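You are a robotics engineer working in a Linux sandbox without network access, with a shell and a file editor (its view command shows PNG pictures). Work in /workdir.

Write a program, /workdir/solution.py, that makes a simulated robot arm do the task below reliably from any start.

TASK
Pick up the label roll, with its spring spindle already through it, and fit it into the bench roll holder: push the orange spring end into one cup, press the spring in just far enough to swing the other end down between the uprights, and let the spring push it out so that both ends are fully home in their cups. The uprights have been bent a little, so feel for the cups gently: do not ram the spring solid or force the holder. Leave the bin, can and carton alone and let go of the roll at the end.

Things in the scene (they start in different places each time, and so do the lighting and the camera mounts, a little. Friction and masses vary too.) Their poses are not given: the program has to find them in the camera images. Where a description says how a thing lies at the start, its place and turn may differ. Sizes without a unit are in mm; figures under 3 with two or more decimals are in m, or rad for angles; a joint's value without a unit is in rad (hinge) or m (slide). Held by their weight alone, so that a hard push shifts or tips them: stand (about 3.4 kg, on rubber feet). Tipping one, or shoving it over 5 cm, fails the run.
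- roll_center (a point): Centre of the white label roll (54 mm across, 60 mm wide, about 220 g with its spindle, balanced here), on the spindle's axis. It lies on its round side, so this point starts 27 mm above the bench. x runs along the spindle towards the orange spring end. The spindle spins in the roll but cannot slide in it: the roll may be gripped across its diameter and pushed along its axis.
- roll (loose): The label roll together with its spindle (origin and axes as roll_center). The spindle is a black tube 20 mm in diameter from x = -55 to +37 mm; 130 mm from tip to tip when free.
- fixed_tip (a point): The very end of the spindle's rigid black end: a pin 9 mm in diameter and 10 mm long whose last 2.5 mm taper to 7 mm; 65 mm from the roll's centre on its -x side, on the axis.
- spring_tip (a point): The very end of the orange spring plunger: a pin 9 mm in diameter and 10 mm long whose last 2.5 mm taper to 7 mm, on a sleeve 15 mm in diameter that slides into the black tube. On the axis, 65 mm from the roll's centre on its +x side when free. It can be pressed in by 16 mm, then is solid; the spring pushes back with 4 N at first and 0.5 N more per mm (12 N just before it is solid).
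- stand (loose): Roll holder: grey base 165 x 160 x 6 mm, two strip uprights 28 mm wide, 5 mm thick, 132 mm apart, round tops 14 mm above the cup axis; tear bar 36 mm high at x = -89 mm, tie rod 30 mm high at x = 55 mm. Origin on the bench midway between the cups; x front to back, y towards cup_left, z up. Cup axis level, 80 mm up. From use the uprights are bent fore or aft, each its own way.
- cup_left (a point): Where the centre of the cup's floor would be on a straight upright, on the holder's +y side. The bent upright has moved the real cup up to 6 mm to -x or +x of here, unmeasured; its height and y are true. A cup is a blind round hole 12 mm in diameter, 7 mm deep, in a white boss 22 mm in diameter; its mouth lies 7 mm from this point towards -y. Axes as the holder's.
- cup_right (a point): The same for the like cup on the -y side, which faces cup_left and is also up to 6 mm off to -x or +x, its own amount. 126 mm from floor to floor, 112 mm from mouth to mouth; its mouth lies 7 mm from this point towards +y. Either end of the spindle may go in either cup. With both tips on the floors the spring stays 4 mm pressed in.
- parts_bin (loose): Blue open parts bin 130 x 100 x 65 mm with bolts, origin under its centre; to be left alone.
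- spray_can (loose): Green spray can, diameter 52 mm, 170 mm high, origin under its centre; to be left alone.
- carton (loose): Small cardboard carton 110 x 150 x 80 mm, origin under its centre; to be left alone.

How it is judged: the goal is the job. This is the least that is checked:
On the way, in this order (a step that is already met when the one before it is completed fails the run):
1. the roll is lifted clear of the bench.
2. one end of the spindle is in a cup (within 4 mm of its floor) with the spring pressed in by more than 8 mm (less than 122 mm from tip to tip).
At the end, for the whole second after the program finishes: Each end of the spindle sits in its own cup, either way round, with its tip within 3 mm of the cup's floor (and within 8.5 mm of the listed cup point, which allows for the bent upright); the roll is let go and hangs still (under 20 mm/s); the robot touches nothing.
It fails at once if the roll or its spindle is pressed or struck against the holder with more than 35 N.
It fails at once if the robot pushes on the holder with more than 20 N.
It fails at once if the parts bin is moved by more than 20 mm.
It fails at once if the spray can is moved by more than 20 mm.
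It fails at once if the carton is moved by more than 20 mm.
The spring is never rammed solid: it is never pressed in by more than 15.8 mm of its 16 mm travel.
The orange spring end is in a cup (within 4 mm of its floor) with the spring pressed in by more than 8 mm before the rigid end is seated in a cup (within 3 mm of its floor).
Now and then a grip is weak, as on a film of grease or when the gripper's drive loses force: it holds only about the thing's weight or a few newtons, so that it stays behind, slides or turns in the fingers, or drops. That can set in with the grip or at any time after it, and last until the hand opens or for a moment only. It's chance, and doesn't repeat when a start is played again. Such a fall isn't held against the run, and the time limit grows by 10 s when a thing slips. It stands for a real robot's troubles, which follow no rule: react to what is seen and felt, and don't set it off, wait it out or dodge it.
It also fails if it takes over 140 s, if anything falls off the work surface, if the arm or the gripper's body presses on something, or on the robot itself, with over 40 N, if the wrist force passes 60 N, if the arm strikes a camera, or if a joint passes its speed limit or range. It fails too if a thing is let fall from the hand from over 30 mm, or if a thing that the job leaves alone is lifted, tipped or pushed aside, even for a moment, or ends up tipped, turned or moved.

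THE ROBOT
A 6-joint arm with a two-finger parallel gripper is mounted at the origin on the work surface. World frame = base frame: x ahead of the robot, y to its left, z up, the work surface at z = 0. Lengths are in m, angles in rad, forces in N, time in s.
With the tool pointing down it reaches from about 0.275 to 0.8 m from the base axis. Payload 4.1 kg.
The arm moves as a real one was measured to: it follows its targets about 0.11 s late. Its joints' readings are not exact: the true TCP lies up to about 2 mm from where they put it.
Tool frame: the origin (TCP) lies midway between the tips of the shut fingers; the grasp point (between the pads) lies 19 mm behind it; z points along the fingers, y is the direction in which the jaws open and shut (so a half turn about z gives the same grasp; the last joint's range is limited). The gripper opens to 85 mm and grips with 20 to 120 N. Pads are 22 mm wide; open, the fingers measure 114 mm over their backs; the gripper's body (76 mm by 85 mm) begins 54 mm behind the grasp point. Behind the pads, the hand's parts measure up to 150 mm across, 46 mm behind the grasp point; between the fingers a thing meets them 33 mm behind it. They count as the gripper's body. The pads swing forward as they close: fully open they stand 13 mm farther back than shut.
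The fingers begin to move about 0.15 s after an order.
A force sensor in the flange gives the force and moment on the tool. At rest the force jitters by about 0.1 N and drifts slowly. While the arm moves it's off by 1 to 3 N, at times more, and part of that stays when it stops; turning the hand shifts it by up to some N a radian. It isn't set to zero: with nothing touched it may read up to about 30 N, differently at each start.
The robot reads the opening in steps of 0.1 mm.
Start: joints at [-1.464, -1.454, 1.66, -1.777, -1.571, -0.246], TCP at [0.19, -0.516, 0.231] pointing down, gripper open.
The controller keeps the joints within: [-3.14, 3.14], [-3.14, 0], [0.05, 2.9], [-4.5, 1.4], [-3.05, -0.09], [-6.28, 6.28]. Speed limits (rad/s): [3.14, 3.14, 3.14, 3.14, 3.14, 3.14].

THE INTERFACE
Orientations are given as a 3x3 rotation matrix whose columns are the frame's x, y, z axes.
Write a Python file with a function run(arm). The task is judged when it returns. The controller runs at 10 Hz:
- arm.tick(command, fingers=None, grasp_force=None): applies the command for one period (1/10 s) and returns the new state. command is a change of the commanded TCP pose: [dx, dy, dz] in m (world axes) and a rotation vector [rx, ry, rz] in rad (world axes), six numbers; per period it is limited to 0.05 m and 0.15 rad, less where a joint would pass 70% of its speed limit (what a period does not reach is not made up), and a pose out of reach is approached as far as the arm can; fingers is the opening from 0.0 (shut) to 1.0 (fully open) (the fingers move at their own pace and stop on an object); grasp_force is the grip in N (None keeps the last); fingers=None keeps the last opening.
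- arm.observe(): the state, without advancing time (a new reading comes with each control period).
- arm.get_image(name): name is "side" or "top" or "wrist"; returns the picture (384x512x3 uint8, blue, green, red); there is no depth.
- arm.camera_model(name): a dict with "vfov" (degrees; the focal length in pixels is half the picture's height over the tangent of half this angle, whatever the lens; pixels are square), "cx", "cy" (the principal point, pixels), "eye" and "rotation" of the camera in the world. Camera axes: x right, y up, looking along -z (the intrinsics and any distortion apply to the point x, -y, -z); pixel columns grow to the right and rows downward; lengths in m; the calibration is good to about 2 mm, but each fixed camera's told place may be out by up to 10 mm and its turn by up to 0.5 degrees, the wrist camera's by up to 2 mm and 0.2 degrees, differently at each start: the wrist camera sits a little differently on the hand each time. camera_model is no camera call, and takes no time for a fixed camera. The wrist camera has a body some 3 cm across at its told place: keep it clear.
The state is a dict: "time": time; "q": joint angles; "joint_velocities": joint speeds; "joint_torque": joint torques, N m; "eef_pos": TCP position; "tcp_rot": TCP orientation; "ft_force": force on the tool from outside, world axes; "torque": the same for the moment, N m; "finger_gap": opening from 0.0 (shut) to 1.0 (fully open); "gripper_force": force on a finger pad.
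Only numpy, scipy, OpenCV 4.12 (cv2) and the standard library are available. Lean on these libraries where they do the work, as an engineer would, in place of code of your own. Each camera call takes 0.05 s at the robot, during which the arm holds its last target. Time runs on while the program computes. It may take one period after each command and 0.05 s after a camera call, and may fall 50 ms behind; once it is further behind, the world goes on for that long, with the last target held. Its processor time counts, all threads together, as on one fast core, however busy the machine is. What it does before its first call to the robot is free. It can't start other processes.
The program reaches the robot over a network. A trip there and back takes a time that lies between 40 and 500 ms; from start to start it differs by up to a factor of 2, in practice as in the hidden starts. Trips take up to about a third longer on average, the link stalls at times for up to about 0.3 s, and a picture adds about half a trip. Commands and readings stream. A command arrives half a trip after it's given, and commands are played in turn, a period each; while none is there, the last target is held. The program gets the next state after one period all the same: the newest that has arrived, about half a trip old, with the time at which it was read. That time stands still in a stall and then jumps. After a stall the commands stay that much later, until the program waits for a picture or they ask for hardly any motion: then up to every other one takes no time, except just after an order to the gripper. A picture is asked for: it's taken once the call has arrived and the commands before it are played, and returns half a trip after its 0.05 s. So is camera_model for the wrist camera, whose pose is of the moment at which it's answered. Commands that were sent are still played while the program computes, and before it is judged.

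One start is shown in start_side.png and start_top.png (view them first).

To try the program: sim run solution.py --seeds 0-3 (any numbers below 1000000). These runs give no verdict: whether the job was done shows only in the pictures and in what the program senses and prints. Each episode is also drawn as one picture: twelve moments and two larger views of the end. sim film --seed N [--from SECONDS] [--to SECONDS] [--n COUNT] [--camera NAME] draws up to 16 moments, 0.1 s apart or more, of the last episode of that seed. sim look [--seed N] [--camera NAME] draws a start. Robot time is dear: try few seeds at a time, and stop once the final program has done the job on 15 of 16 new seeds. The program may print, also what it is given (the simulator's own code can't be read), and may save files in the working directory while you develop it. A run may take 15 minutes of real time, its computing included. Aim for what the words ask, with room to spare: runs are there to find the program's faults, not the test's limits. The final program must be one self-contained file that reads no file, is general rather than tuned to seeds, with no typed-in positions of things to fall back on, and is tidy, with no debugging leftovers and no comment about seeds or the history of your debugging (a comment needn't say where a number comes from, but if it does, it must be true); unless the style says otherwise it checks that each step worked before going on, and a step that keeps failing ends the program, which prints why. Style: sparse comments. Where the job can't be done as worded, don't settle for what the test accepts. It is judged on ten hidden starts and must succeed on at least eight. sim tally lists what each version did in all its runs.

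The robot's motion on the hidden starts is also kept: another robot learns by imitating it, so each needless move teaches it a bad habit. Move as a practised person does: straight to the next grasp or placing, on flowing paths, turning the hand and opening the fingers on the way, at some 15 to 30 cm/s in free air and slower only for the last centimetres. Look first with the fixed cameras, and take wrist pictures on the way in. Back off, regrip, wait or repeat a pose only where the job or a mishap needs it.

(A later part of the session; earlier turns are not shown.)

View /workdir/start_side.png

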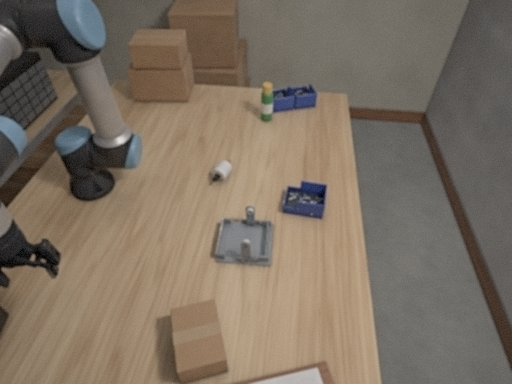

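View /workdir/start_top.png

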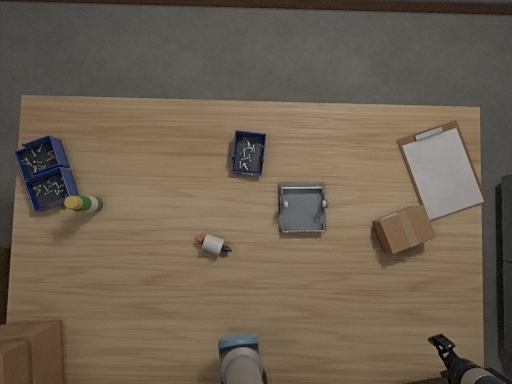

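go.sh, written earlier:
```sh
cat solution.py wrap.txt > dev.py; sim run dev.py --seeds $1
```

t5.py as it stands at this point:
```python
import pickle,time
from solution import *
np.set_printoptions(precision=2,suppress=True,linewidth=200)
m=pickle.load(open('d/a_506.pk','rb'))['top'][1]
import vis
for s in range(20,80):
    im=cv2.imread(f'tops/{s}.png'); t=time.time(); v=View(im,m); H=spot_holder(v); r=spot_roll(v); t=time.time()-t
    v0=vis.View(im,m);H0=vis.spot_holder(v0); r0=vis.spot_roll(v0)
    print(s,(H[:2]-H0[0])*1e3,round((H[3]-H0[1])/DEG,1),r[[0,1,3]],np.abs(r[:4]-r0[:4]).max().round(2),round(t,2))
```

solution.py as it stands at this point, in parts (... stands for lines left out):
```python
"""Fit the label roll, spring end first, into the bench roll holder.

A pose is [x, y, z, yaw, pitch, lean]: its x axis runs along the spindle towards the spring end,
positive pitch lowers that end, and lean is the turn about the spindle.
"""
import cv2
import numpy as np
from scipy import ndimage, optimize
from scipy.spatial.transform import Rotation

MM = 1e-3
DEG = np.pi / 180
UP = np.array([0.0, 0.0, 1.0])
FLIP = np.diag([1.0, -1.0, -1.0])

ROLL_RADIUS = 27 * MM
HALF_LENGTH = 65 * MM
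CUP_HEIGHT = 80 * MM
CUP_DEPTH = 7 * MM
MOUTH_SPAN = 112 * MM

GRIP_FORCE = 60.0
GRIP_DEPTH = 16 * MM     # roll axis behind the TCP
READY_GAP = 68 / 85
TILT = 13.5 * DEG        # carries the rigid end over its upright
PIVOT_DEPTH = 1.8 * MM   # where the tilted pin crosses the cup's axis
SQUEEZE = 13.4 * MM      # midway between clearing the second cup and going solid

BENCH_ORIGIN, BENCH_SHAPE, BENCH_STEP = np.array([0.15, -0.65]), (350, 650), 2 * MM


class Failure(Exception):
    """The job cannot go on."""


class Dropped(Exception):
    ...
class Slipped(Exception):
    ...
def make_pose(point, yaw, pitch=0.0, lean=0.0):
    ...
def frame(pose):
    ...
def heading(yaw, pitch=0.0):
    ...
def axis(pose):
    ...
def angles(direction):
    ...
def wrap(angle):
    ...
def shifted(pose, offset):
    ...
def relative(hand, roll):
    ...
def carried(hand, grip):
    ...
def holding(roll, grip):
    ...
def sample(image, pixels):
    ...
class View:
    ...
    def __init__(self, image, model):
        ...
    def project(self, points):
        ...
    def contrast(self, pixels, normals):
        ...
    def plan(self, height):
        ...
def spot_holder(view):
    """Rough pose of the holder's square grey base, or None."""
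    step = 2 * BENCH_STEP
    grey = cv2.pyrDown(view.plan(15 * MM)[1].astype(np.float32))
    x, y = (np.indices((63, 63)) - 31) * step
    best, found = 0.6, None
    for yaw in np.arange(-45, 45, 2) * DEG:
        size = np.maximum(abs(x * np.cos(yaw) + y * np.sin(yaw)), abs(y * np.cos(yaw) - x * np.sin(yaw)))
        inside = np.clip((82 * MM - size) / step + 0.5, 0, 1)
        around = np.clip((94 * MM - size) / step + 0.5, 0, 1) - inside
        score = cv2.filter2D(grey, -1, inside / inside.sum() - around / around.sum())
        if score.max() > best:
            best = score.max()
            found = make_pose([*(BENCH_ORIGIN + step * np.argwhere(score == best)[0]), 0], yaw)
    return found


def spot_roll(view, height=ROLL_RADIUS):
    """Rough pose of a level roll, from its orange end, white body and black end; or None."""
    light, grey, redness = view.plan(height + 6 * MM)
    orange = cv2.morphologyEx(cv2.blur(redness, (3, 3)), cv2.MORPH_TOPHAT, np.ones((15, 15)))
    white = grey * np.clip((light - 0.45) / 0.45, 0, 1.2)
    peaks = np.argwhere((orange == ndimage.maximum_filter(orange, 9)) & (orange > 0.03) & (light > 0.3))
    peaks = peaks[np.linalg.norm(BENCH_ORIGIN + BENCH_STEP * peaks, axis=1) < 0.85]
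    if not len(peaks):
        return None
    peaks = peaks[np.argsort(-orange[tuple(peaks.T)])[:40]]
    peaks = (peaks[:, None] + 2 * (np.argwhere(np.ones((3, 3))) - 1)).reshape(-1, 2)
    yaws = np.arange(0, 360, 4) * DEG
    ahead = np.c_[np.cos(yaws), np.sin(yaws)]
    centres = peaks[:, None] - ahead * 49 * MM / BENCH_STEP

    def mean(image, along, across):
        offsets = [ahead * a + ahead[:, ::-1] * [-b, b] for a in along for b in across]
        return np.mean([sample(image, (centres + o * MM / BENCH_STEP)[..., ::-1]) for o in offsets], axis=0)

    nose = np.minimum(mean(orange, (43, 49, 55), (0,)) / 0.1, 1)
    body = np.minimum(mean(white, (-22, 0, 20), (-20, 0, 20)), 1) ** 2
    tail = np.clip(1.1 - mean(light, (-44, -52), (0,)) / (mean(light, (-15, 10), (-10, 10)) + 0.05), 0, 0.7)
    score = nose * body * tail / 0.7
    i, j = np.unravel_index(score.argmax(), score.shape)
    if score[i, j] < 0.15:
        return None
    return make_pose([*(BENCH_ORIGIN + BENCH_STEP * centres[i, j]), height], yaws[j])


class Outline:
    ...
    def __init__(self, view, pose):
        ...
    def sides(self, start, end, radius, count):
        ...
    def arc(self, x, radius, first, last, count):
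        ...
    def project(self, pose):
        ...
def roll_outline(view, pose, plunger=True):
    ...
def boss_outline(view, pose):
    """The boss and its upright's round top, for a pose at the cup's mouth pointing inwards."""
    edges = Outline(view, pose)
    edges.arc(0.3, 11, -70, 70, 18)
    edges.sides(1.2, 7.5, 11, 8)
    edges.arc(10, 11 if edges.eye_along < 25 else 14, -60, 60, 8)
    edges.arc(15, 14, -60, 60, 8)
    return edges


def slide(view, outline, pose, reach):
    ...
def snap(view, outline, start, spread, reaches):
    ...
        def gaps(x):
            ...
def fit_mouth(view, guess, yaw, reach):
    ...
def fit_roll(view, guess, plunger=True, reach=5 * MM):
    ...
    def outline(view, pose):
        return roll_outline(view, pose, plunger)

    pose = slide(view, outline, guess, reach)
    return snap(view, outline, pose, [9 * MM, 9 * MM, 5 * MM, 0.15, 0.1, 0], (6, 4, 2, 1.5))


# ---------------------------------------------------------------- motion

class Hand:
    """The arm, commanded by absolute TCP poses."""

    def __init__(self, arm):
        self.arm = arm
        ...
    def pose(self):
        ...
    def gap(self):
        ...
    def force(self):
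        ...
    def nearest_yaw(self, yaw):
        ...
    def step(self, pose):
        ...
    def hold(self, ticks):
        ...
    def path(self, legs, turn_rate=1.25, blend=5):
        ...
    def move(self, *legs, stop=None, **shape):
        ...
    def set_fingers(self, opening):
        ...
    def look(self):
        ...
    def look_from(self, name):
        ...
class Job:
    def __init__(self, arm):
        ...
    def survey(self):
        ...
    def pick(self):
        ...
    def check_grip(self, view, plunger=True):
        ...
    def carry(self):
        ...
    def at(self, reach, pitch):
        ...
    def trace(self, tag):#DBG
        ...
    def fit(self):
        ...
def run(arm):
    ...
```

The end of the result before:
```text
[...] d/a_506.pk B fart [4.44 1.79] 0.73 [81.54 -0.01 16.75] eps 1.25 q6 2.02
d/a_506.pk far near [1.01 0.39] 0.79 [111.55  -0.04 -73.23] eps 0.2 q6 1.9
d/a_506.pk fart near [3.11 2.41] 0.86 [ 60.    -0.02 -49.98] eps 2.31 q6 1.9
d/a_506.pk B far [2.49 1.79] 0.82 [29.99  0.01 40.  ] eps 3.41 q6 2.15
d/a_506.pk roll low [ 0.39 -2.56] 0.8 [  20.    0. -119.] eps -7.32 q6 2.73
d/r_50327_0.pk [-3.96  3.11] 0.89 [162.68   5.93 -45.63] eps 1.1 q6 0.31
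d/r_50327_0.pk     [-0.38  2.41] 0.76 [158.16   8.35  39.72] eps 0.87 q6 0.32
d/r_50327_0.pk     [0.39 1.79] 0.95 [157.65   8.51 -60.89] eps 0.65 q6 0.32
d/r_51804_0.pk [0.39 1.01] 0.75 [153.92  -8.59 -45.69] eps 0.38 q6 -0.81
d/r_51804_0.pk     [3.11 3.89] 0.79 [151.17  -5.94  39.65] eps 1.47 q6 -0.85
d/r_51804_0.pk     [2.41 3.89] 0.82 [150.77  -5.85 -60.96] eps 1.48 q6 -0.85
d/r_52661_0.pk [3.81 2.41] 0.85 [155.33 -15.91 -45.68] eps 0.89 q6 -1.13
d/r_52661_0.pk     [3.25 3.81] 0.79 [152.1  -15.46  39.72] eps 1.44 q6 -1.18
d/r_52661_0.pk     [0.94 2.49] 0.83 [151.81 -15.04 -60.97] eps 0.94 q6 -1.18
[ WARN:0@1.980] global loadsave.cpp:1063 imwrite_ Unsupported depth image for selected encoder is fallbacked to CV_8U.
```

```bash
cd /workdir; python3 - <<'E'
s=open('solution.py').read()
s=s[:s.index("# ---------------------------------------------------------------- motion")]
s=s.replace('''GRIP_FORCE = 60.0''','''BASE_CENTRE = -11 * MM   # along the holder's x

GRIP_FORCE = 60.0''').replace("MOUTH_SPAN = 112 * MM\n\nBASE","MOUTH_SPAN = 112 * MM\nBASE")
s=s.replace("READY_GAP = 68 / 85","OPEN_GAP = 85 * MM\nREADY_GAP = 66 * MM")
s=s.replace('''SQUEEZE = 13.4 * MM      # midway between clearing the second cup and going solid
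''','''SQUEEZE = 13.4 * MM      # midway between clearing the second cup and going solid
SEARCH = MM * np.array([(0, 0), (0, 2.5), (0, -2.5), (2.5, 0), (-2.5, 0), (0, 5), (0, -5),
                        (3, 3), (-3, -3), (3, -3), (-3, 3), (5, 0), (-5, 0)])
''')
s=s.replace('''            found = make_pose([*(BENCH_ORIGIN + step * np.argwhere(score == best)[0]), 0], yaw)
''','''            centre = np.r_[BENCH_ORIGIN + step * np.argwhere(score == best)[0], 0]
            found = make_pose(centre - BASE_CENTRE * heading(yaw), yaw)
''')
s=s.replace("* BENCH_STEP * peaks, axis=1) < 0.85]","XX")
s=s.replace('''    score = nose * body * tail / 0.7
''','''    beside = np.maximum(*(mean(white, (-20, 0, 20), (side,)) for side in (-42, 42)))
    score = nose * body * tail / 0.7 * (1 - 0.6 * np.minimum(beside, 1))
''').replace("if score[i, j] < 0.15:","print('  spot', score[i, j].round(2))#DBG\n    if score[i, j] < 0.12:")
s=s.replace("edges.arc(0.3, 11, -70, 70, 18)\n    edges.sides(1.2, 7.5, 11, 8)","edges.arc(0.0, 11, -70, 70, 18)\n    edges.sides(1.2, 7.5, 11.1, 8)")
s+='''def refit_roll(view, guess, plunger):
    """As fit_roll, for a roll that may have slid or turned; None if it is not found."""
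    best = fit_roll(view, guess, plunger)
    for turn in (0, -12, 12, -24, 24):
        if best[1] > 0.65:
            break
        start = guess + make_pose(-8 * MM * axis(guess), 0, turn * DEG)
        best = max(best, fit_roll(view, start, plunger, 20 * MM), key=lambda fit: fit[1])
    print("  share", round(best[1], 2))#DBG
    return best[0] if best[1] > 0.5 else None


# ---------------------------------------------------------------- clearance

def holder_points(holder):
    """Points on the parts that stand up from the holder's base."""
    boxes = [((-89, -89), (-70, 70), (20, 36)), ((52, 58), (-70, 70), (27, 33))]
    for side in (-1, 1):
        wall = sorted((66 * side, 71 * side))
        boxes += [((-18, 18), wall, (6, 90)), ((-14, 14), sorted((56 * side, 66 * side)), (70, 90)),
                  ((-89, -62), wall, (6, 36)), ((35, 65), wall, (6, 36))]
    grids = [np.meshgrid(*(np.linspace(a, b, 1 + int(np.ceil((b - a) / 5))) for a, b in box)) for box in boxes]
    points = np.vstack([np.stack(grid, -1).reshape(-1, 3) for grid in grids])
    return holder[:3] + MM * points @ frame(holder).T


def hand_clearance(pose, points, floor):
    """Least distance of the ready hand from the points and from a level floor."""
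    x, y, z = ((points - pose[:3]) @ frame(pose) / MM).T
    inner = READY_GAP / MM / 2
    outer = np.interp(z, (7, 35, 62), (inner + 11, inner + 16, 74))
    depth = np.interp(z, (35, 45, 68, 73), (12, 20, 20, 42))
    outside = np.maximum(0, [abs(x) - depth, abs(y) - outer, 7 - z])
    corners = pose[:3] + MM * np.array([(a, b * (inner + 10), 5) for a in (-11, 11) for b in (-1, 1)]) @ frame(pose).T
    return min(np.linalg.norm(outside, axis=0).min() * MM, corners[:, 2].min() - floor + 2 * MM)


def plan_grasp(roll, points):
    """The most upright, central grasp that clears the holder, and its clearance."""
    options = []
    for depth in (GRIP_DEPTH, 11 * MM):
        for along in (0, -10, 10):
            for lean in (0, -8, 8, -16, 16, -24, 24):
                pose = make_pose(roll[:3], roll[3], roll[4], lean * DEG)
                pose = shifted(pose, frame(pose) @ [along * MM, 0, -depth])
                room = hand_clearance(pose, points, min(roll[2] - ROLL_RADIUS, 6 * MM))
                cost = abs(lean) + abs(along) + (GRIP_DEPTH - depth) / MM * 3 - 20 * min(room / MM, 6)
                options.append((cost, pose, room))
    return min(options, key=lambda option: option[0])[1:]


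def plan_lift(roll, points):
    """The least sideways shift after which the roll can rise past the cups."""
    spindle = roll[:2] + np.linspace(-HALF_LENGTH, HALF_LENGTH, 14)[:, None] * axis(roll)[:2]
    high = points[points[:, 2] > max(60 * MM, roll[2] + 10 * MM), :2]
    side = heading(roll[3] + np.pi / 2)
    shifts = [side * s * MM for s in (0, -10, 10, -20, 20, -30, 30, -40, 40)]
    for shift in shifts:
        if not len(high) or spatial.distance.cdist(spindle + shift[:2], high).min() > 11 * MM:
            return shift
    return shifts[0]


# ---------------------------------------------------------------- motion

class Hand:
    """The arm, commanded by absolute TCP poses."""

    def __init__(self, arm):
        self.arm = arm
        self.camera = arm.camera_model("wrist")
        self.state = arm.observe()
        self.target = np.zeros(6)
        self.target = self.pose
        back = self.state["tcp_rot"].T
        self.camera_eye = back @ (self.camera["eye"] - self.state["eef_pos"])
        self.camera_rot = back @ self.camera["rotation"]
        self.opening = OPEN_GAP
        self.loaded = False

    @property
    def pose(self):
        turn = Rotation.from_matrix(self.state["tcp_rot"] @ FLIP).as_euler("ZYX")
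        return np.r_[self.state["eef_pos"], self.target[3:] + wrap(turn - self.target[3:])]

    @property
    def gap(self):
        return self.state["finger_gap"] * OPEN_GAP

    @property
    def force(self):
        return np.asarray(self.state["ft_force"])

    def weak(self):
        return self.state["gripper_force"] < 0.5 * GRIP_FORCE

    def nearest_yaw(self, yaw):
        """The same heading by the shortest turn that keeps the last joint well within its range."""
        turn = wrap(yaw - self.target[3])
        last_joint = self.state["q"][5] - turn
        if abs(last_joint) > 4.8 and abs(turn) > 0.3:
            turn += np.sign(last_joint) * 2 * np.pi
        return self.target[3] + turn

    def step(self, pose):
        turn = Rotation.from_matrix(frame(pose) @ frame(self.target).T).as_rotvec()
        self.state = self.arm.tick(np.r_[pose[:3] - self.target[:3], turn], self.opening / OPEN_GAP, GRIP_FORCE)
        self.target = pose
        self.check_load()

    def check_load(self):
        if self.loaded and self.gap < 44 * MM:
            self.loaded = False
            raise Dropped("the fingers are empty")

    def hold(self, ticks):
        for _ in range(ticks):
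            self.step(self.target)

    def move(self, *legs, stop=None, blend=5):
        """Flow through (pose, speed) legs, rounding the corners; returns False if stop() ended the move."""
        poses, times = [self.target], [0.0]
        for pose, speed in legs:
            change = pose - poses[-1]
            times.append(times[-1] + max(np.linalg.norm(change[:3]) / speed, np.linalg.norm(change[3:]) / 1.25, 0.01))
            poses.append(pose)
        count = int(np.ceil(times[-1] / 0.1))
        ticks = np.arange(2 - blend, count + blend) * times[-1] / count
        window = np.hanning(blend + 2)[1:-1]
        path = [np.convolve(np.interp(ticks, times, column), window / window.sum(), "valid")
                for column in np.transpose(poses)]
        for pose in np.transpose(path):
            self.step(pose)
            if stop and stop():
                return False
        return True

    def creep(self, goal, lead, limit):
        """Go straight to the goal, never far ahead of the readings; returns False on meeting something."""
        self.hold(5)
        start, origin, zero = self.target, self.pose[:3], self.force
        length = np.linalg.norm(goal[:3] - start[:3])
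        way = (goal[:3] - start[:3]) / length
        sent = 0.0
        for _ in range(200):
            done = (self.pose[:3] - origin) @ way
            if (zero - self.force) @ way > limit:
                self.step(start + (goal - start) * done / length)
                return False
            if done > length - 0.7 * MM:
                return True
            sent = max(sent, min(sent + 1.5 * MM, done + lead, length))
            self.step(start + (goal - start) * sent / length)
        return False

    def set_fingers(self, opening):
        """Order an opening and wait until the fingers have moved and stopped."""
        self.opening, self.loaded = opening, False
        start = self.gap
        for _ in range(20):
            gap, time = self.gap, self.state["time"]
            self.hold(1)
            if self.state["time"] > time and abs(self.gap - gap) < 0.5 * MM and abs(gap - start) > 1.5 * MM:
                return

    def close(self):
        self.set_fingers(0.0)
        self.loaded = True
        self.check_load()

    def look(self):
        self.hold(2)
        image = self.arm.get_image("wrist")
        self.state = self.arm.observe()
        self.check_load()
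        rot = self.state["tcp_rot"]
        return View(image, dict(self.camera, eye=self.state["eef_pos"] + rot @ self.camera_eye,
                                rotation=rot @ self.camera_rot))

    def look_from(self, name):
        return View(self.arm.get_image(name), self.arm.camera_model(name))


# ---------------------------------------------------------------- the job

def spring_force(squeeze):
    return 4.0 + 0.5 * squeeze / MM


class Job:
    """The front cup takes the spring end (the nose), the rear cup the rigid end (the tail)."""

    def __init__(self, arm):
        self.hand = Hand(arm)
        for _ in range(3):
            view = self.hand.look_from("top")
            self.holder, self.roll = spot_holder(view), spot_roll(view)
            if self.holder is not None and self.roll is not None:
                break
        else:
            raise Failure("the top camera does not show both the roll and the holder")
        self.home = None
        self.grip = None
        self.front = self.rear = self.sag = self.zero = None

    # ---- picking

    def hover(self, roll, height=0.125):
        yaw = self.hand.nearest_yaw(roll[3])
        goal = make_pose([*(roll[:3] - 20 * MM * heading(yaw))[:2], height], yaw)
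        low = self.hand.target[2] < 0.11
        rise = [(np.r_[self.hand.target[:2], 0.11, self.hand.target[3:]], 0.2)] if low else []
        self.hand.move(*rise, (goal, 0.3))

    def locate(self):
        """Fit the roll from above where it was last seen, searching further if it has moved."""
        hand, previous = self.hand, None
        hand.opening = OPEN_GAP
        self.hover(self.roll)
        for _ in range(12):
            view = hand.look()
            roll = spot_roll(view)
            if roll is None:
                self.roll = self.search()
                self.hover(self.roll)
                continue
            fits = [fit_roll(view, roll, reach=8 * MM)]
            if fits[0][1] < 0.65:
                tilts = [(z, pitch) for z in (33 * MM, 45 * MM) for pitch in (0, -15 * DEG, 15 * DEG)]
                rays = [(view.eye + (roll[:3] - view.eye) * (view.eye[2] - z) / (view.eye[2] - roll[2]), p)
                        for z, p in tilts]
                fits += [fit_roll(view, make_pose(point, roll[3], p), reach=10 * MM) for point, p in rays]
            roll, share = max(fits, key=lambda fit: fit[1])
            offset = relative(hand.pose, roll)
            print("  roll", np.round((roll - self.roll)[:3] / MM, 1), np.round(roll[2] / MM, 1), np.round(roll[4] / DEG, 1), round(share, 2), len(fits), np.round(offset, 3))#DBG
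            if self.home is None:
                self.holder = shifted(self.holder, (roll - self.roll)[:3] * [1, 1, 0])
                self.home = previous = make_pose([*roll[:2], ROLL_RADIUS], roll[3])
            self.roll = roll
            if np.linalg.norm(offset[:2] - [20 * MM, 0]) > 45 * MM or abs(offset[3]) > 0.5:
                self.hover(roll)
            elif share > 0.45 and previous is not None and np.linalg.norm((roll - previous)[:2]) < 1.5 * MM:
                return
            previous = roll
        raise Failure("the roll cannot be made out, or does not lie still")

    def search(self):
        self.hover(self.roll, 0.3)
        roll = spot_roll(self.hand.look())
        for name in ("top", "side"):
            if roll is None:
                roll = spot_roll(self.hand.look_from(name))
        if roll is None:
            raise Failure("the roll is nowhere to be seen")
        return roll

    def pick(self):
        hand = self.hand
        self.locate()
        roll = self.roll
        if not 0.28 < np.linalg.norm(roll[:2]) < 0.8:
            raise Failure("the roll lies out of reach")
        roll[3] = hand.nearest_yaw(roll[3])
        if abs(roll[4]) < 3 * DEG and roll[2] < 37 * MM:
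            x, y = relative(self.holder, roll)[:2]
            on_base = abs(x - BASE_CENTRE) < 85 * MM and abs(y) < 85 * MM
            roll[2], roll[4] = ROLL_RADIUS + 6 * MM * on_base, 0.0
        grasp, room = plan_grasp(roll, holder_points(self.holder))
        print("  grasp", np.round(relative(grasp, roll)[:3] / MM, 1), grasp[5] / DEG, room / MM, np.round(relative(self.holder, roll), 3))#DBG
        up = frame(grasp)[:, 2]
        hand.opening = READY_GAP
        if room > 5 * MM:
            hand.move((shifted(grasp, 70 * MM * up), 0.2), (shifted(grasp, 15 * MM * up), 0.18), (grasp, 0.08))
        else:
            hand.move((shifted(grasp, 85 * MM * up), 0.15), (shifted(grasp, 35 * MM * up), 0.1))
            if not hand.creep(grasp, 2 * MM, 5.0) and (hand.target - grasp)[:3] @ up > 6 * MM:
                hand.move((shifted(grasp, 85 * MM * up), 0.15))
                raise Dropped("the fingers met something on the way to the roll")
        self.grip = relative(grasp, roll)
        hand.close()
        self.grip = relative(hand.pose, roll)

    def put_back(self):
        """Lay the roll where it first lay, to grip it afresh."""
        hand = self.hand
        here = hand.target
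        down = make_pose(self.home[:3] - GRIP_DEPTH * UP, hand.nearest_yaw(self.home[3]))
        legs = []
        if np.linalg.norm((here - down)[:2]) > 30 * MM:
            legs = [(np.r_[here[:2], 0.13, here[3:]], 0.15), (np.r_[down[:2], 0.125, down[3:]], 0.25)]
        hand.move(*legs, (shifted(down, 14 * MM * UP), 0.15))
        hand.creep(down, 3 * MM, 4.0)
        hand.set_fingers(READY_GAP)
        self.roll = self.home

    # ---- carrying

    def held(self):
        return carried(self.hand.pose, self.grip)

    def check_grip(self, view, plunger):
        """Bring the grip up to date from a picture; returns whether the roll had moved in the fingers."""
        roll = refit_roll(view, self.held(), plunger)
        if roll is None:
            raise Slipped("the roll is not where it was gripped")
        seen = relative(self.hand.pose, roll)
        print("  grip", np.round(seen[:3] / MM, 1), np.round(seen[3:5] / DEG, 1), "was", np.round(self.grip[:3] / MM, 1), np.round(self.grip[3:5] / DEG, 1))#DBG
        change = abs(seen - self.grip)
        moved = change[0] > (3.5 if plunger else 1.5) * MM or change[2] > 2.8 * MM or change[4] > 2.8 * DEG
        if moved:
            self.grip = seen
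        elif plunger:
            self.grip[3] = seen[3]
            self.grip[:2] = (seen[:3] + HALF_LENGTH * (axis(seen) - axis(self.grip)))[:2]
        return moved

    def carry(self, *legs):
        """Move with the roll, then look and check that it is still held well."""
        if not self.hand.move(*legs, stop=self.hand.weak):
            raise Slipped("the grip has gone weak")
        view = self.hand.look()
        self.check_grip(view, True)
        if abs(self.grip[0]) > 15 * MM or abs(self.grip[4]) > 6 * DEG or self.grip[2] < 7 * MM:
            raise Slipped("the roll has moved in the fingers")
        return view

    def find_mouth(self, view, guess, yaw, reach):
        for _ in range(2):
            mouth = fit_mouth(view, guess, yaw, reach)
            if mouth is not None:
                return mouth
            view = self.hand.look()
        raise Failure("a cup cannot be made out")

    def approach(self):
        """Bring the roll in over the rear cup, measuring each cup on the way."""
        hand = self.hand
        yaw = self.holder[3] + np.pi / 2
        if heading(yaw) @ (self.holder - self.home)[:3] < 0:
            yaw += np.pi
        yaw = hand.nearest_yaw(yaw)
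        ahead, centre = heading(yaw), self.holder[:3] + CUP_HEIGHT * UP
        start, aside = hand.target, plan_lift(self.held(), holder_points(self.holder))
        legs = [(shifted(start, 8 * MM * UP), 0.08)]
        if aside.any():
            legs += [(shifted(start, 12 * MM * UP + aside), 0.04), (shifted(start, 25 * MM * UP + aside), 0.04)]
        legs += [(np.r_[(start[:3] + aside)[:2], 0.12, start[3:]], 0.25)]
        view = self.carry(*legs, (make_pose(centre - 0.15 * ahead + 45 * MM * UP, yaw), 0.28))
        self.rear = self.find_mouth(view, centre - MOUTH_SPAN / 2 * ahead, yaw + np.pi, 20 * MM)

        guess = self.rear + MOUTH_SPAN * ahead
        nose = guess - 12 * MM * ahead + 22 * MM * UP
        above = holding(make_pose(nose - HALF_LENGTH * heading(yaw, TILT), yaw, TILT), self.grip)
        over = 0.25 * hand.target + 0.75 * above
        over[2] = above[2] + 14 * MM
        view = self.carry((over, 0.2), (above, 0.12))
        self.front = self.find_mouth(view, guess, yaw, 15 * MM)
        print("  span", np.linalg.norm(self.front - self.rear) / MM)#DBG
        self.yaw0 = self.yaw#DBG
        if abs(np.linalg.norm(self.front - self.rear) - MOUTH_SPAN) > 4 * MM:
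            raise Slipped("the cups were not seen at their proper distance")
        self.holder[:2] = (self.front + self.rear)[:2] / 2
        self.sag, self.zero = hand.pose - hand.target, hand.force

    # ---- fitting

    @property
    def yaw(self):
        return self.hand.nearest_yaw(angles(self.front - self.rear)[0])

    @property
    def pivot(self):
        return self.front + PIVOT_DEPTH * heading(self.yaw)

    def at(self, depth, pitch):
        """Hand target with the spindle through the pivot and its unpressed nose this deep in the cup."""
        centre = self.pivot + (depth - PIVOT_DEPTH - HALF_LENGTH) * heading(self.yaw, pitch)
        return holding(make_pose(centre, self.yaw, pitch), self.grip) - self.sag

    def depth(self):
        roll = self.held()
        return (roll[:3] - self.pivot) @ axis(roll) + HALF_LENGTH + PIVOT_DEPTH

    def load(self):
        """Force on the roll: along the spindle, to its left, upwards."""
        return frame(self.held()).T @ (self.hand.force - self.zero)

    def trace(self, tag):#DBG
        self.tr.append("%s%.1f(%.1f %.1f %.1f)" % (tag, self.depth() / MM, *self.load()))#DBG
    tr = []#DBG
    def dump(self):#DBG
        print("   ", round(self.hand.state["time"], 1), " ".join(self.tr)); self.tr.clear()#DBG

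    def give_way(self, mouth, end, push):
        """The mouth, moved the way in which the cup's wall pushes the given end of the spindle."""
        if np.linalg.norm(push) < 2.5:
            return mouth
        roll = self.held()
        across = frame(roll)[:, 1:]
        wanted = (roll[:3] + end * axis(roll) - mouth) @ across + 0.3 * MM * push
        return mouth + across @ np.clip(wanted * (wanted * push > 0), -0.3 * MM, 0.3 * MM)

    def enter_front(self):
        """Feel the nose into the front cup and press the spring in."""
        hand, seen = self.hand, self.front
        across = frame(make_pose(seen, self.yaw))[:, 1:]
        goal = CUP_DEPTH - 0.7 * MM + SQUEEZE
        for offset in SEARCH:
            self.front = seen + across @ offset
            sent, felt = -3 * MM, 0
            hand.move((self.at(sent, TILT), 0.06), blend=2)
            checked = -3 * MM
            for _ in range(80):
                depth, load = self.depth(), self.load()
                self.trace("")#DBG
                if depth < 5 * MM:
                    felt = felt + 1 if load[0] < -3.8 else 0
                    checked = checked if felt else max(checked, depth)
                if felt >= 2 or hand.weak():
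                    break
                if 0 < depth < 10 * MM:
                    self.front = self.give_way(self.front, HALF_LENGTH - depth, load[1:])
                limit = goal if depth >= 5 * MM and not felt else checked + 11 * MM
                if sent >= goal:
                    break
                sent = min(sent + 1.4 * MM, limit, goal)
                hand.step(self.at(sent, TILT))
                if felt and depth >= 5 * MM:
                    felt = 2
            self.dump()#DBG
            if felt < 2:
                return
            hand.move((self.at(-3 * MM, TILT), 0.03), blend=2)
            if self.check_grip(hand.look(), True):
                raise Slipped("the roll has moved in the fingers")
        raise Failure("the spring end does not find its cup")

    def swing(self):
        """Turn about the nose until the tail faces the rear cup; returns False if the load changes."""
        hand = self.hand
        start, before = self.held()[4], self.load()
        depth, level = CUP_DEPTH - 0.5 * MM + SQUEEZE, angles(self.front - self.rear)[1]

        def disturbed():
            self.trace("s")#DBG
            return hand.weak() or np.linalg.norm(self.load() - before) > 6.0

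        legs = [(self.at(depth, pitch), 0.025) for pitch in np.linspace(start, level, 5)[1:]]
        return hand.move(*legs, stop=disturbed)

    def enter_rear(self):
        """Let the spring push the tail into the rear cup; returns False if it does not go in."""
        hand, seen = self.hand, self.rear
        across = frame(make_pose(seen, self.yaw))[:, 1:]
        mouth = 2 * HALF_LENGTH - MOUTH_SPAN  # nose depth at which the tail reaches its mouth
        clear, goal = CUP_DEPTH - 0.5 * MM + SQUEEZE, mouth - 5.5 * MM
        for offset in SEARCH:
            self.rear = seen + across @ offset
            if offset.any():
                hand.move((self.at(clear, angles(self.front - self.rear)[1]), 0.008), blend=2)
            sent, free, stuck = clear, None, 0
            for _ in range(80):
                depth, load, pitch = self.depth(), self.load(), angles(self.front - self.rear)[1]
                self.trace("")#DBG
                load[0] += spring_force(depth - CUP_DEPTH)
                if free is None or depth > mouth + 0.7 * MM:
                    free = load
                resistance, push = (load - free)[0], (load - free)[1:]
                if hand.weak():
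                    return False
                if depth < goal + 1.3 * MM:
                    self.dump()#DBG
                    return True
                self.rear = self.give_way(self.rear, -HALF_LENGTH, push)
                stuck = stuck + 1 if resistance > 5.0 else 0
                if stuck > 6 or resistance > 16.0:
                    break
                lead = 2.2 * MM if depth > mouth - 3 * MM else 4 * MM
                if not stuck:
                    sent = min(sent, max(sent - 0.6 * MM, min(depth, mouth + 0.7 * MM) - lead, goal))
                hand.step(self.at(sent, pitch))
            self.dump()#DBG
            if self.depth() < mouth - 4 * MM:
                return True
            hand.move((self.at(clear, pitch), 0.01), blend=2)
            if self.check_grip(hand.look(), False):
                return False
        raise Failure("the rigid end does not find its cup")

    def seated(self, roll):
        place = relative(make_pose((self.front + self.rear) / 2, self.yaw), roll)
        print("  place", np.round(place[:3] / MM, 1), np.round(place[3:5] / DEG, 2), "vs vision", round(wrap(roll[3] - self.yaw0) / DEG, 2), "felt", round(wrap(self.yaw - self.yaw0) / DEG, 2))#DBG
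        return abs(place[0] - 2 * MM) < 3 * MM and np.abs(place[3:5]).max() < 3.5 * DEG and abs(place[2]) < 6 * MM

    def regrip(self, roll):
        """Take a fresh grip on a roll that rests in the holder."""
        hand = self.hand
        grasp = shifted(roll, -GRIP_DEPTH * frame(roll)[:, 2])
        grasp[3] = hand.nearest_yaw(grasp[3])
        hand.move((grasp, 0.08), blend=3)
        self.grip = relative(grasp, roll)
        hand.close()
        self.grip = relative(hand.pose, refit_roll(hand.look(), roll, False) if True else roll)

    def release(self):
        """Let go, rise and look; returns the roll's pose."""
        hand, roll = self.hand, self.held()
        hand.set_fingers(READY_GAP + 6 * MM)
        hand.move((shifted(hand.target, 15 * MM * UP), 0.1), (shifted(hand.target, 90 * MM * UP), 0.22))
        roll = refit_roll(hand.look(), roll, False)
        if roll is None:
            raise Dropped("the roll is not in the holder")
        return roll

    def fit(self):
        hand = self.hand
        self.enter_front()
        for _ in range(8):
            moved = self.check_grip(hand.look(), False)
            print("  pressed", self.depth() / MM - 7, self.load().round(1), moved, hand.weak())#DBG
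            if not moved and not hand.weak() and self.swing() and self.enter_rear():
                if self.seated(self.release()):
                    return
            raise Failure("todo")


def run(arm):
    try:
        job = Job(arm)
        for _ in range(5):
            try:
                try:
                    job.pick()
                    job.approach()
                    job.fit()
                    print("The roll hangs in both cups.")
                    return
                except Slipped as mishap:
                    print(f"Gripping again: {mishap}.")
                    job.put_back()
            except Dropped as mishap:
                print(f"Picking up again: {mishap}.")
                job.roll = job.held()
        raise Failure("the roll keeps slipping")
    except Failure as failure:
        print(f"Stopped: {failure}.")
'''
s=s.replace("import ndimage, optimize","import ndimage, optimize, spatial")
open('solution.py','w').write(s)
E
sed -i 's/r\[\[0,1,3\]\],np.abs/r[[0,1,3]],np.abs/' t5.py; python3 t5.py | paste - - | awk '{print $2,$3,$(NF-5),$(NF-4),$(NF-3),$(NF-2),$(NF-1)}' | sort -n | head -12;  sh go.sh 3-6
```

```text
0.15 71 [ 0.61 -0.63 2.65] 1.4
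0.42 34 [ 0.55 -0.28 3.63] 0.0
0.49 42 [ 0.62 -0.19 1.33] 0.0
0.52 24 0.3 [0.62 0.17 2.93] 0.0
0.55 35 -1.6 [0.63 0.11 0.14] 1.26
0.56 38 [ 0.66 -0.32 4.26] 2.86
0.57 69 [ 0.49 -0.16 2.23] 0.0
0.58 26 [ 0.51 -0.17 3.07] 0.07
0.59 21 [ 0.57 -0.16 2.37] 0.07
0.62 25 [ 0.41 -0.28 1.47] 0.0
0.62 63 1.0 [0.52 0.25 0.98] 0.07
0.63 41 [ 0.55 -0.17 3.42] 0.0
seed 3: ran (20.71 s, 0.18 s of it while the program computed)
  peaks (forces smoothed over 0.04 s; joint_speed as a share of its limit): {'wrist_N': 10.44, 'joint_speed': 0.22}
  printed:
      spot 0.84
      spot 1.0
      roll [ 2.5  4.7 -0.6] 26.4 -0.2 0.84 1 [ 0.019  0.005 -0.099  0.048 -0.003  0.   ]
      grasp [ 0.  0. 16.] 0.0 18.0 [ 0.13   0.349  0.027 -0.738 -0.     0.   ]
      share 0.84
      grip [-0.8 -1.3 15.6] [-0.   0.1] was [-0.2 -0.2 15.6] [-0.   0.1]
      mouth [-9.5  1.8  0. ] 0.3 0.88
      share 0.83
      grip [-0.7 -1.4 15.3] [-0.1 -0.3] was [-0.8 -1.3 15.6] [-0.   0.1]
      mouth [ 2.8 -0.5  0. ] 1.6 0.56
      span 112.77763040851579
        13.4 -16.9(-0.5 0.1 -0.4) -15.0(-0.2 0.1 -0.7) -11.8(-0.4 0.5 -0.2) -8.2(0.3 -0.3 -0.3) -5.1(0.2 0.3 -0.3) -3.1(0.5 -0.1 -0.1) -1.6(0.6 -0.2 -0.1) -0.3(0.3 -0.2 -0.3) 1.3(-0.2 -0.1 -0.5) 2.7(0.6 0.4 -0.5) 4.1(0.2 -0.3 -0.5) 5.3(-0.9 -0.6 0.0) 6.5(-4.5 0.3 -0.1) 7.8(-5.1 -0.3 0.1) 9.2(-5.7 -0.4 0.1) 10.5(-6.0 -0.6 0.3) 11.9(-7.0 -0.6 0.5) 13.2(-7.6 -0.1 0.4)
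      share 0.84
      grip [-1.  -1.5 15.2] [ 0.4 -0.9] was [-0.7 -1.4 15.6] [-0.1  0.1]
      pressed 11.78306262572416 [-10.4  -0.1   1.1] False False
        16.7 s18.8(-10.5 -0.1 1.0) s18.8(-10.4 -0.2 1.0) s18.8(-10.5 -0.1 1.1) s18.8(-10.6 -0.2 1.1) s18.8(-10.1 -0.4 1.0) s18.9(-10.4 -0.6 1.1) s19.0(-10.0 -0.4 1.0) s19.1(-9.2 -0.7 1.1) s19.1(-10.4 0.4 1.6) 19.1(-10.4 0.4 1.6) 19.0(-9.8 -0.6 0.8) 18.9(-10.1 0.5 1.0) 18.7(-10.0 0.3 0.5) 18.6(-10.3 -0.1 0.4) 18.6(-9.8 0.7 0.9) 18.1(-9.3 1.1 0.8) 17.6(-8.8 0.6 0.7) 17.0(-8.0 0.7 0.9) 16.4(-8.3 0.3 -0.3) 15.9(-7.5 0.3 0.4) 15.4(-7.6 0.3 0.8) 15.0(-7.2 0.1 0.5) 14.4(-7.2 0.2 0.2) 14.0(-5.5 -0.1 -0.7) 13.6(-2.6 0.4 -1.8)
      share 0.83
      place [ 0.9  0.9 -1. ] [-0.85  0.46] vs vision -0.85 felt 0.0
    The roll hangs in both cups.
    saved d/r_53166_0.pk
seed 4: ran (18.7 s, 0.27 s of it while the program computed)
  peaks (forces smoothed over 0.04 s; joint_speed as a share of its limit): {'wrist_N': 10.6, 'joint_speed': 0.25}
  printed:
      spot 0.96
      spot 1.0
      roll [ 9.7  0.4 -2.9] 24.1 0.3 0.69 1 [ 0.024 -0.009 -0.101  0.002  0.006  0.   ]
      grasp [ 0.  0. 16.] 0.0 18.0 [ 0.105 -0.301  0.027  1.625 -0.     0.   ]
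      share 0.79
      grip [ 0.5 -1.3 13.5] [0.1 1.1] was [ 0.   0.1 15.7] [-0. -0.]
      mouth [ 2.4 -4.4  0. ] 0.0 0.72
      share 0.8
      grip [ 0.5 -1.4 13.2] [0.3 0.8] was [ 0.5 -1.3 15.7] [ 0.1 -0. ]
      mouth [-5.1  3.6  0. ] 0.6 0.76
      span 113.26287494647943
        12.1 -14.7(0.2 0.7 0.3) -11.4(-0.0 0.9 -0.0) -7.8(-0.2 0.4 -0.0) -4.7(-0.3 0.8 -0.6) -2.8(-0.2 0.4 0.1) -1.3(0.8 0.5 0.3) 0.1(0.4 0.7 0.3) 1.5(0.2 0.4 0.4) 2.9(0.0 1.2 0.2) 4.3(0.0 1.0 0.3) 5.7(-0.4 1.0 0.4) 6.8(-3.9 1.3 0.0) 8.1(-4.4 0.5 -0.2) 9.4(-5.1 0.9 0.5) 10.8(-6.2 0.9 0.5) 12.1(-7.0 1.0 0.9) 13.5(-7.5 1.2 0.3) 14.8(-8.0 1.4 0.5)
      share 0.75
      grip [ 0.3 -1.3 13.3] [0.2 0.9] was [ 0.4 -1.4 15.7] [ 0.3 -0. ]
      pressed 11.815686367820415 [-9.7  1.9  0.9] False False
        15.0 s18.8(-9.6 2.0 1.0) s18.8(-9.7 2.1 1.1) s18.8(-9.6 2.0 0.8) s18.8(-9.4 1.8 1.3) s18.9(-9.5 1.9 1.4) s19.0(-9.8 2.4 0.6) s19.1(-10.2 2.5 0.3) s19.1(-9.9 2.1 0.6) s19.0(-9.6 2.4 0.2) 19.0(-9.6 2.4 0.2) 18.9(-10.2 1.7 0.3) 18.8(-9.6 2.0 0.4) 18.8(-9.7 1.7 0.9) 18.6(-9.8 1.6 0.9) 18.1(-10.0 1.5 0.9) 17.6(-9.1 1.6 0.2) 17.0(-8.8 1.2 0.2) 16.4(-8.5 1.5 0.7) 15.9(-8.4 1.2 0.5) 15.3(-7.9 1.4 0.2) 14.7(-7.9 0.8 0.5) 14.2(-6.8 1.0 -0.0) 13.6(-7.6 1.7 0.5)
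      share 0.79
      place [ 1.3 -0.1 -3.6] [-0.39 -1.14] vs vision -0.39 felt 0.0
    The roll hangs in both cups.
    saved d/r_50664_0.pk
seed 5: ran (20.02 s, 0.34 s of it while the program computed)
  peaks (forces smoothed over 0.04 s; joint_speed as a share of its limit): {'wrist_N': 10.37, 'joint_speed': 0.43}
  printed:
      spot 0.88
      spot 0.74
      roll [-2.2  2.8 -1.7] 25.3 0.2 0.82 1 [ 0.02  -0.004 -0.1   -0.048  0.004  0.   ]
      grasp [ 0.  0. 16.] 0.0 18.0 [ 0.04   0.4    0.027 -2.404 -0.     0.   ]
      share 0.84
      grip [ 0.1 -1.6 14.2] [-0.1  0.7] was [ 0.2 -0.2 15.6] [ 0. -0.]
      mouth [ 7.1 -8.1  0. ] 1.7 0.7
      share 0.74
      grip [ 0.1 -1.7 14. ] [-0.   0.2] was [ 0.1 -1.6 15.6] [-0.1 -0. ]
      mouth [-2.3  0.2  0. ] -1.9 0.66
      span 112.31903363331053
        13.3 -14.5(-0.8 0.6 0.6) -11.2(0.6 -0.1 0.5) -7.8(0.5 -0.3 0.2) -4.8(0.6 0.6 -0.2) -3.0(0.1 0.6 -0.0) -1.6(0.1 1.3 -0.2) -0.1(-0.5 0.9 -0.2) 1.3(0.1 -0.4 -0.5) 2.7(0.0 0.6 -0.3) 4.1(0.3 0.1 -0.6) 5.5(-0.2 0.4 0.1) 6.5(-4.4 0.1 0.3) 7.8(-5.3 -0.2 0.4) 9.1(-5.5 0.1 0.1) 10.5(-5.9 0.2 0.0) 11.8(-6.6 0.1 -0.6) 13.1(-7.0 0.3 -0.2) 14.5(-8.2 0.7 -0.2)
      share 0.85
      grip [-0.1 -1.6 14. ] [-0.3  0. ] was [ 0.1 -1.7 15.6] [-0. -0.]
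      pressed 11.677448116418397 [-9.9  0.7  0.3] False False
        16.3 s18.7(-10.0 0.5 0.1) s18.7(-9.8 0.7 0.0) s18.7(-9.8 0.7 0.3) s18.7(-10.0 0.8 0.4) s18.8(-9.8 0.5 0.3) s18.9(-10.0 0.4 -0.2) s19.0(-10.0 0.6 0.3) s19.0(-9.9 0.5 0.3) s18.9(-10.1 0.7 -0.5) 18.9(-10.1 0.7 -0.5) 18.8(-11.2 1.1 0.1) 18.6(-11.6 0.4 -0.6) 18.6(-11.2 0.0 -0.1) 18.5(-10.8 0.5 -0.1) 18.0(-10.6 1.0 -0.5) 17.5(-10.1 0.7 -0.2) 17.0(-10.6 0.8 -0.9) 16.4(-9.3 0.9 -0.8) 15.9(-9.5 1.0 -0.7) 15.3(-9.0 0.4 -0.6) 14.7(-8.6 0.5 -0.3) 14.3(-6.2 0.6 -0.7) 13.9(-3.9 1.0 -1.8) 13.5(-2.1 2.0 -2.4)
      share 0.75
      place [ 1.   0.6 -2.9] [0.16 0.06] vs vision 0.16 felt 0.0
    The roll hangs in both cups.
    saved d/r_51711_0.pk
seed 6: ran (42.62 s, 1.63 s of it while the program computed)
  peaks (forces smoothed over 0.04 s; joint_speed as a share of its limit): {'wrist_N': 22.93, 'joint_speed': 0.46}
  printed:
      spot 0.44
      spot 0.5
      roll [2.9 5.1 0.8] 27.8 -0.3 0.75 1 [ 0.015  0.002 -0.097 -0.104 -0.005  0.   ]
      grasp [ 0.  0. 16.] 0.0 18.0 [ 0.109 -0.426  0.027 -1.658 -0.     0.   ]
      share 0.65
      grip [-1.6 -1.6 17.6] [-0.6  4.6] was [-0.1 -0.3 15.5] [-0.  0.]
      mouth [-0.8 -1.1  0. ] -0.5 0.8
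      share 0.75
      grip [-1.1 -1.6 17.4] [-0.5  3.1] was [-1.6 -1.6 17.6] [-0.6  4.6]
      mouth [0.8 0.8 0. ] -1.2 0.76
      span 112.85952993986851
        13.4 -15.4(-0.5 0.1 0.3) -12.6(0.1 0.5 0.1) -9.2(-0.2 -0.6 0.6) -5.9(0.3 -1.2 -1.0) -3.6(0.8 -0.9 -0.1) -2.0(-0.9 -0.5 -0.0) -0.9(-5.2 0.1 0.8) 0.4(-5.8 0.4 1.2)
      share 0.71
      grip [-1.3 -1.6 17.5] [-0.3  3.8] was [-1.  -1.6 17.6] [-0.5  4.6]
        15.6 -2.6(0.9 -0.3 0.3) -2.6(1.0 -0.3 0.4) -2.6(0.8 -0.5 0.3) -2.7(0.8 -0.7 0.1) -2.8(0.1 -0.4 0.3) -2.0(-2.1 -0.7 -0.0) -0.9(-4.3 -0.2 -0.2) 0.4(-5.0 0.2 0.2)
      share 0.72
      grip [-0.9 -1.6 17.3] [-0.3  2.6] was [-1.2 -1.6 17.6] [-0.3  4.6]
        17.9 -3.7(0.7 -0.7 -0.3) -3.7(0.9 -0.7 0.1) -3.7(0.8 -0.3 0.4) -3.5(1.3 -0.1 -0.5) -3.4(1.0 -0.5 0.5) -3.1(0.2 -0.7 3.7) -2.4(-3.2 0.0 4.9) -1.1(-3.7 -0.6 5.2) 0.3(-3.8 -0.9 5.3) 1.6(-4.1 -0.8 5.6)
      share 0.7
      grip [-1.1 -1.5 17.5] [-0.9  3.7] was [-0.8 -1.6 17.6] [-0.3  4.6]
        20.3 -1.4(18.2 -2.5 -9.8) -1.4(18.4 -2.6 -10.0) -1.3(19.0 -3.1 -11.4) -1.9(2.2 -4.2 -4.3) -2.9(2.0 -5.6 -6.5) -2.4(-2.9 -6.6 -7.2) -1.3(-3.4 -6.5 -7.5) 0.1(-4.5 -6.5 -6.9) 1.4(-5.8 -5.9 -6.8)
      share 0.59
      grip [ 0.6 -0.4 19.7] [-1.7  4.6] was [-1.  -1.5 17.6] [-0.9  4.6]
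        22.6 -1.2(7.0 -6.5 -7.0) -1.2(7.0 -6.6 -6.9) -1.2(7.3 -4.9 -7.1) -1.9(5.0 -0.6 -5.7) -2.4(4.2 3.6 -5.8) -1.9(-1.8 4.2 -6.1) -1.0(-4.0 4.7 -6.0) 0.4(-4.5 4.6 -6.1)
      share 0.61
      grip [-0.6 -0.5 19.7] [-1.6  6. ] was [ 0.6 -0.4 17.6] [-1.7  4.6]
        24.9 -2.8(5.6 3.1 -6.1) -2.8(5.5 3.2 -6.1) -2.8(5.6 2.7 -7.5) -2.9(5.6 0.4 -10.5) -2.8(4.5 -1.0 -8.0) -2.3(-3.1 -1.3 -9.7) -1.2(-4.5 -1.2 -9.7) 0.1(-5.5 -1.9 -9.7)
      share 0.71
      grip [-0.9 -1.7 16.3] [0.1 5.2] was [-0.7 -0.5 17.6] [-1.6  4.6]
        27.0 -5.5(5.4 -2.4 -10.3) -5.4(4.5 -2.4 -9.4) -5.0(0.6 -0.3 -4.6) -4.0(0.6 -0.7 1.0) -3.2(-4.5 1.0 8.8) -2.4(-7.6 2.0 11.1)
      share 0.61
      grip [-2.2 -1.6 17.3] [-0.6  7. ] was [-1.  -1.7 17.6] [0.1 4.6]
        29.4 -1.6(11.7 -0.6 1.6) -1.6(12.5 -1.4 -0.8) -1.7(12.0 -1.3 -7.4) -2.7(1.6 -1.7 -2.4) -2.9(3.3 -5.9 -7.8) -2.4(-3.7 -6.9 -8.7) -1.3(-4.7 -6.5 -8.3) -0.0(-4.5 -6.6 -8.3)
      share 0.73
      grip [-0.7 -1.7 16.4] [0.  4.1] was [-2.5 -1.6 17.6] [-0.6  4.6]
        31.5 -2.0(8.2 -8.5 -9.1) -2.0(8.4 -7.6 -8.3) -2.3(4.5 -2.4 -5.4) -2.7(0.1 0.7 -0.1) -2.8(-0.3 5.2 2.2) -2.0(-4.5 7.4 3.8) -0.8(-6.2 8.7 4.5)
      share 0.77
      grip [-0.6 -1.6 16.5] [-0.3  3. ] was [-0.6 -1.7 17.6] [0.  4.6]
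        33.7 -2.3(2.4 6.3 2.7) -2.3(2.1 6.3 2.8) -2.3(2.3 4.9 2.6) -2.7(0.6 0.1 0.9) -2.9(-0.0 -2.0 1.0) -2.2(-3.2 -3.7 1.4) -0.9(-3.8 -4.2 2.1) 0.4(-4.4 -3.6 2.2) 1.7(-5.3 -3.2 2.3)
      share 0.61
      grip [-0.6 -0.5 19.4] [-1.8  6.5] was [-0.5 -1.6 17.6] [-0.3  4.6]
        36.0 -1.8(2.9 -3.0 0.3) -1.8(2.9 -2.3 0.0) -2.1(0.3 -0.2 -0.7) -2.6(1.6 1.1 -2.8) -2.7(2.0 4.0 -5.9) -2.1(-3.8 4.6 -6.3) -1.0(-4.3 5.4 -6.2)
      share 0.71
      grip [-1.  -1.7 16.1] [0.4 3.9] was [-0.8 -0.5 17.6] [-1.8  4.6]
        38.0 -3.6(5.2 3.5 -6.6) -3.6(4.9 3.7 -6.9) -3.5(5.0 2.8 -6.2) -3.4(2.7 -2.3 -3.9) -3.2(-0.8 -6.9 -3.3) -2.5(-3.9 -8.9 -2.8) -1.3(-4.5 -8.4 -2.5)
      share 0.71
      grip [-0.8 -1.8 16.4] [0.1 4.1] was [-0.9 -1.7 17.6] [0.4 4.6]
        39.9 -2.3(6.2 -9.3 -3.5) -2.3(6.2 -9.3 -3.7) -2.3(5.9 -7.1 -2.9) -2.8(0.9 1.4 -1.4) -2.9(-1.0 8.1 -1.6) -2.1(-3.8 11.1 -1.3) -0.8(-4.2 11.6 -1.1)
      share 0.7
      grip [-0.9 -1.8 16.2] [0.6 3.3] was [-0.8 -1.8 17.6] [0.1 4.6]
    Stopped: the spring end does not find its cup.
    saved d/r_54222_0.pk
seed 3 drawn, picture: /workdir/pics/film_12_3.png
seed 4 drawn, picture: /workdir/pics/film_12_4.png
seed 5 drawn, picture: /workdir/pics/film_12_5.png
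seed 6 drawn, picture: /workdir/pics/film_12_6.png
4 run
```

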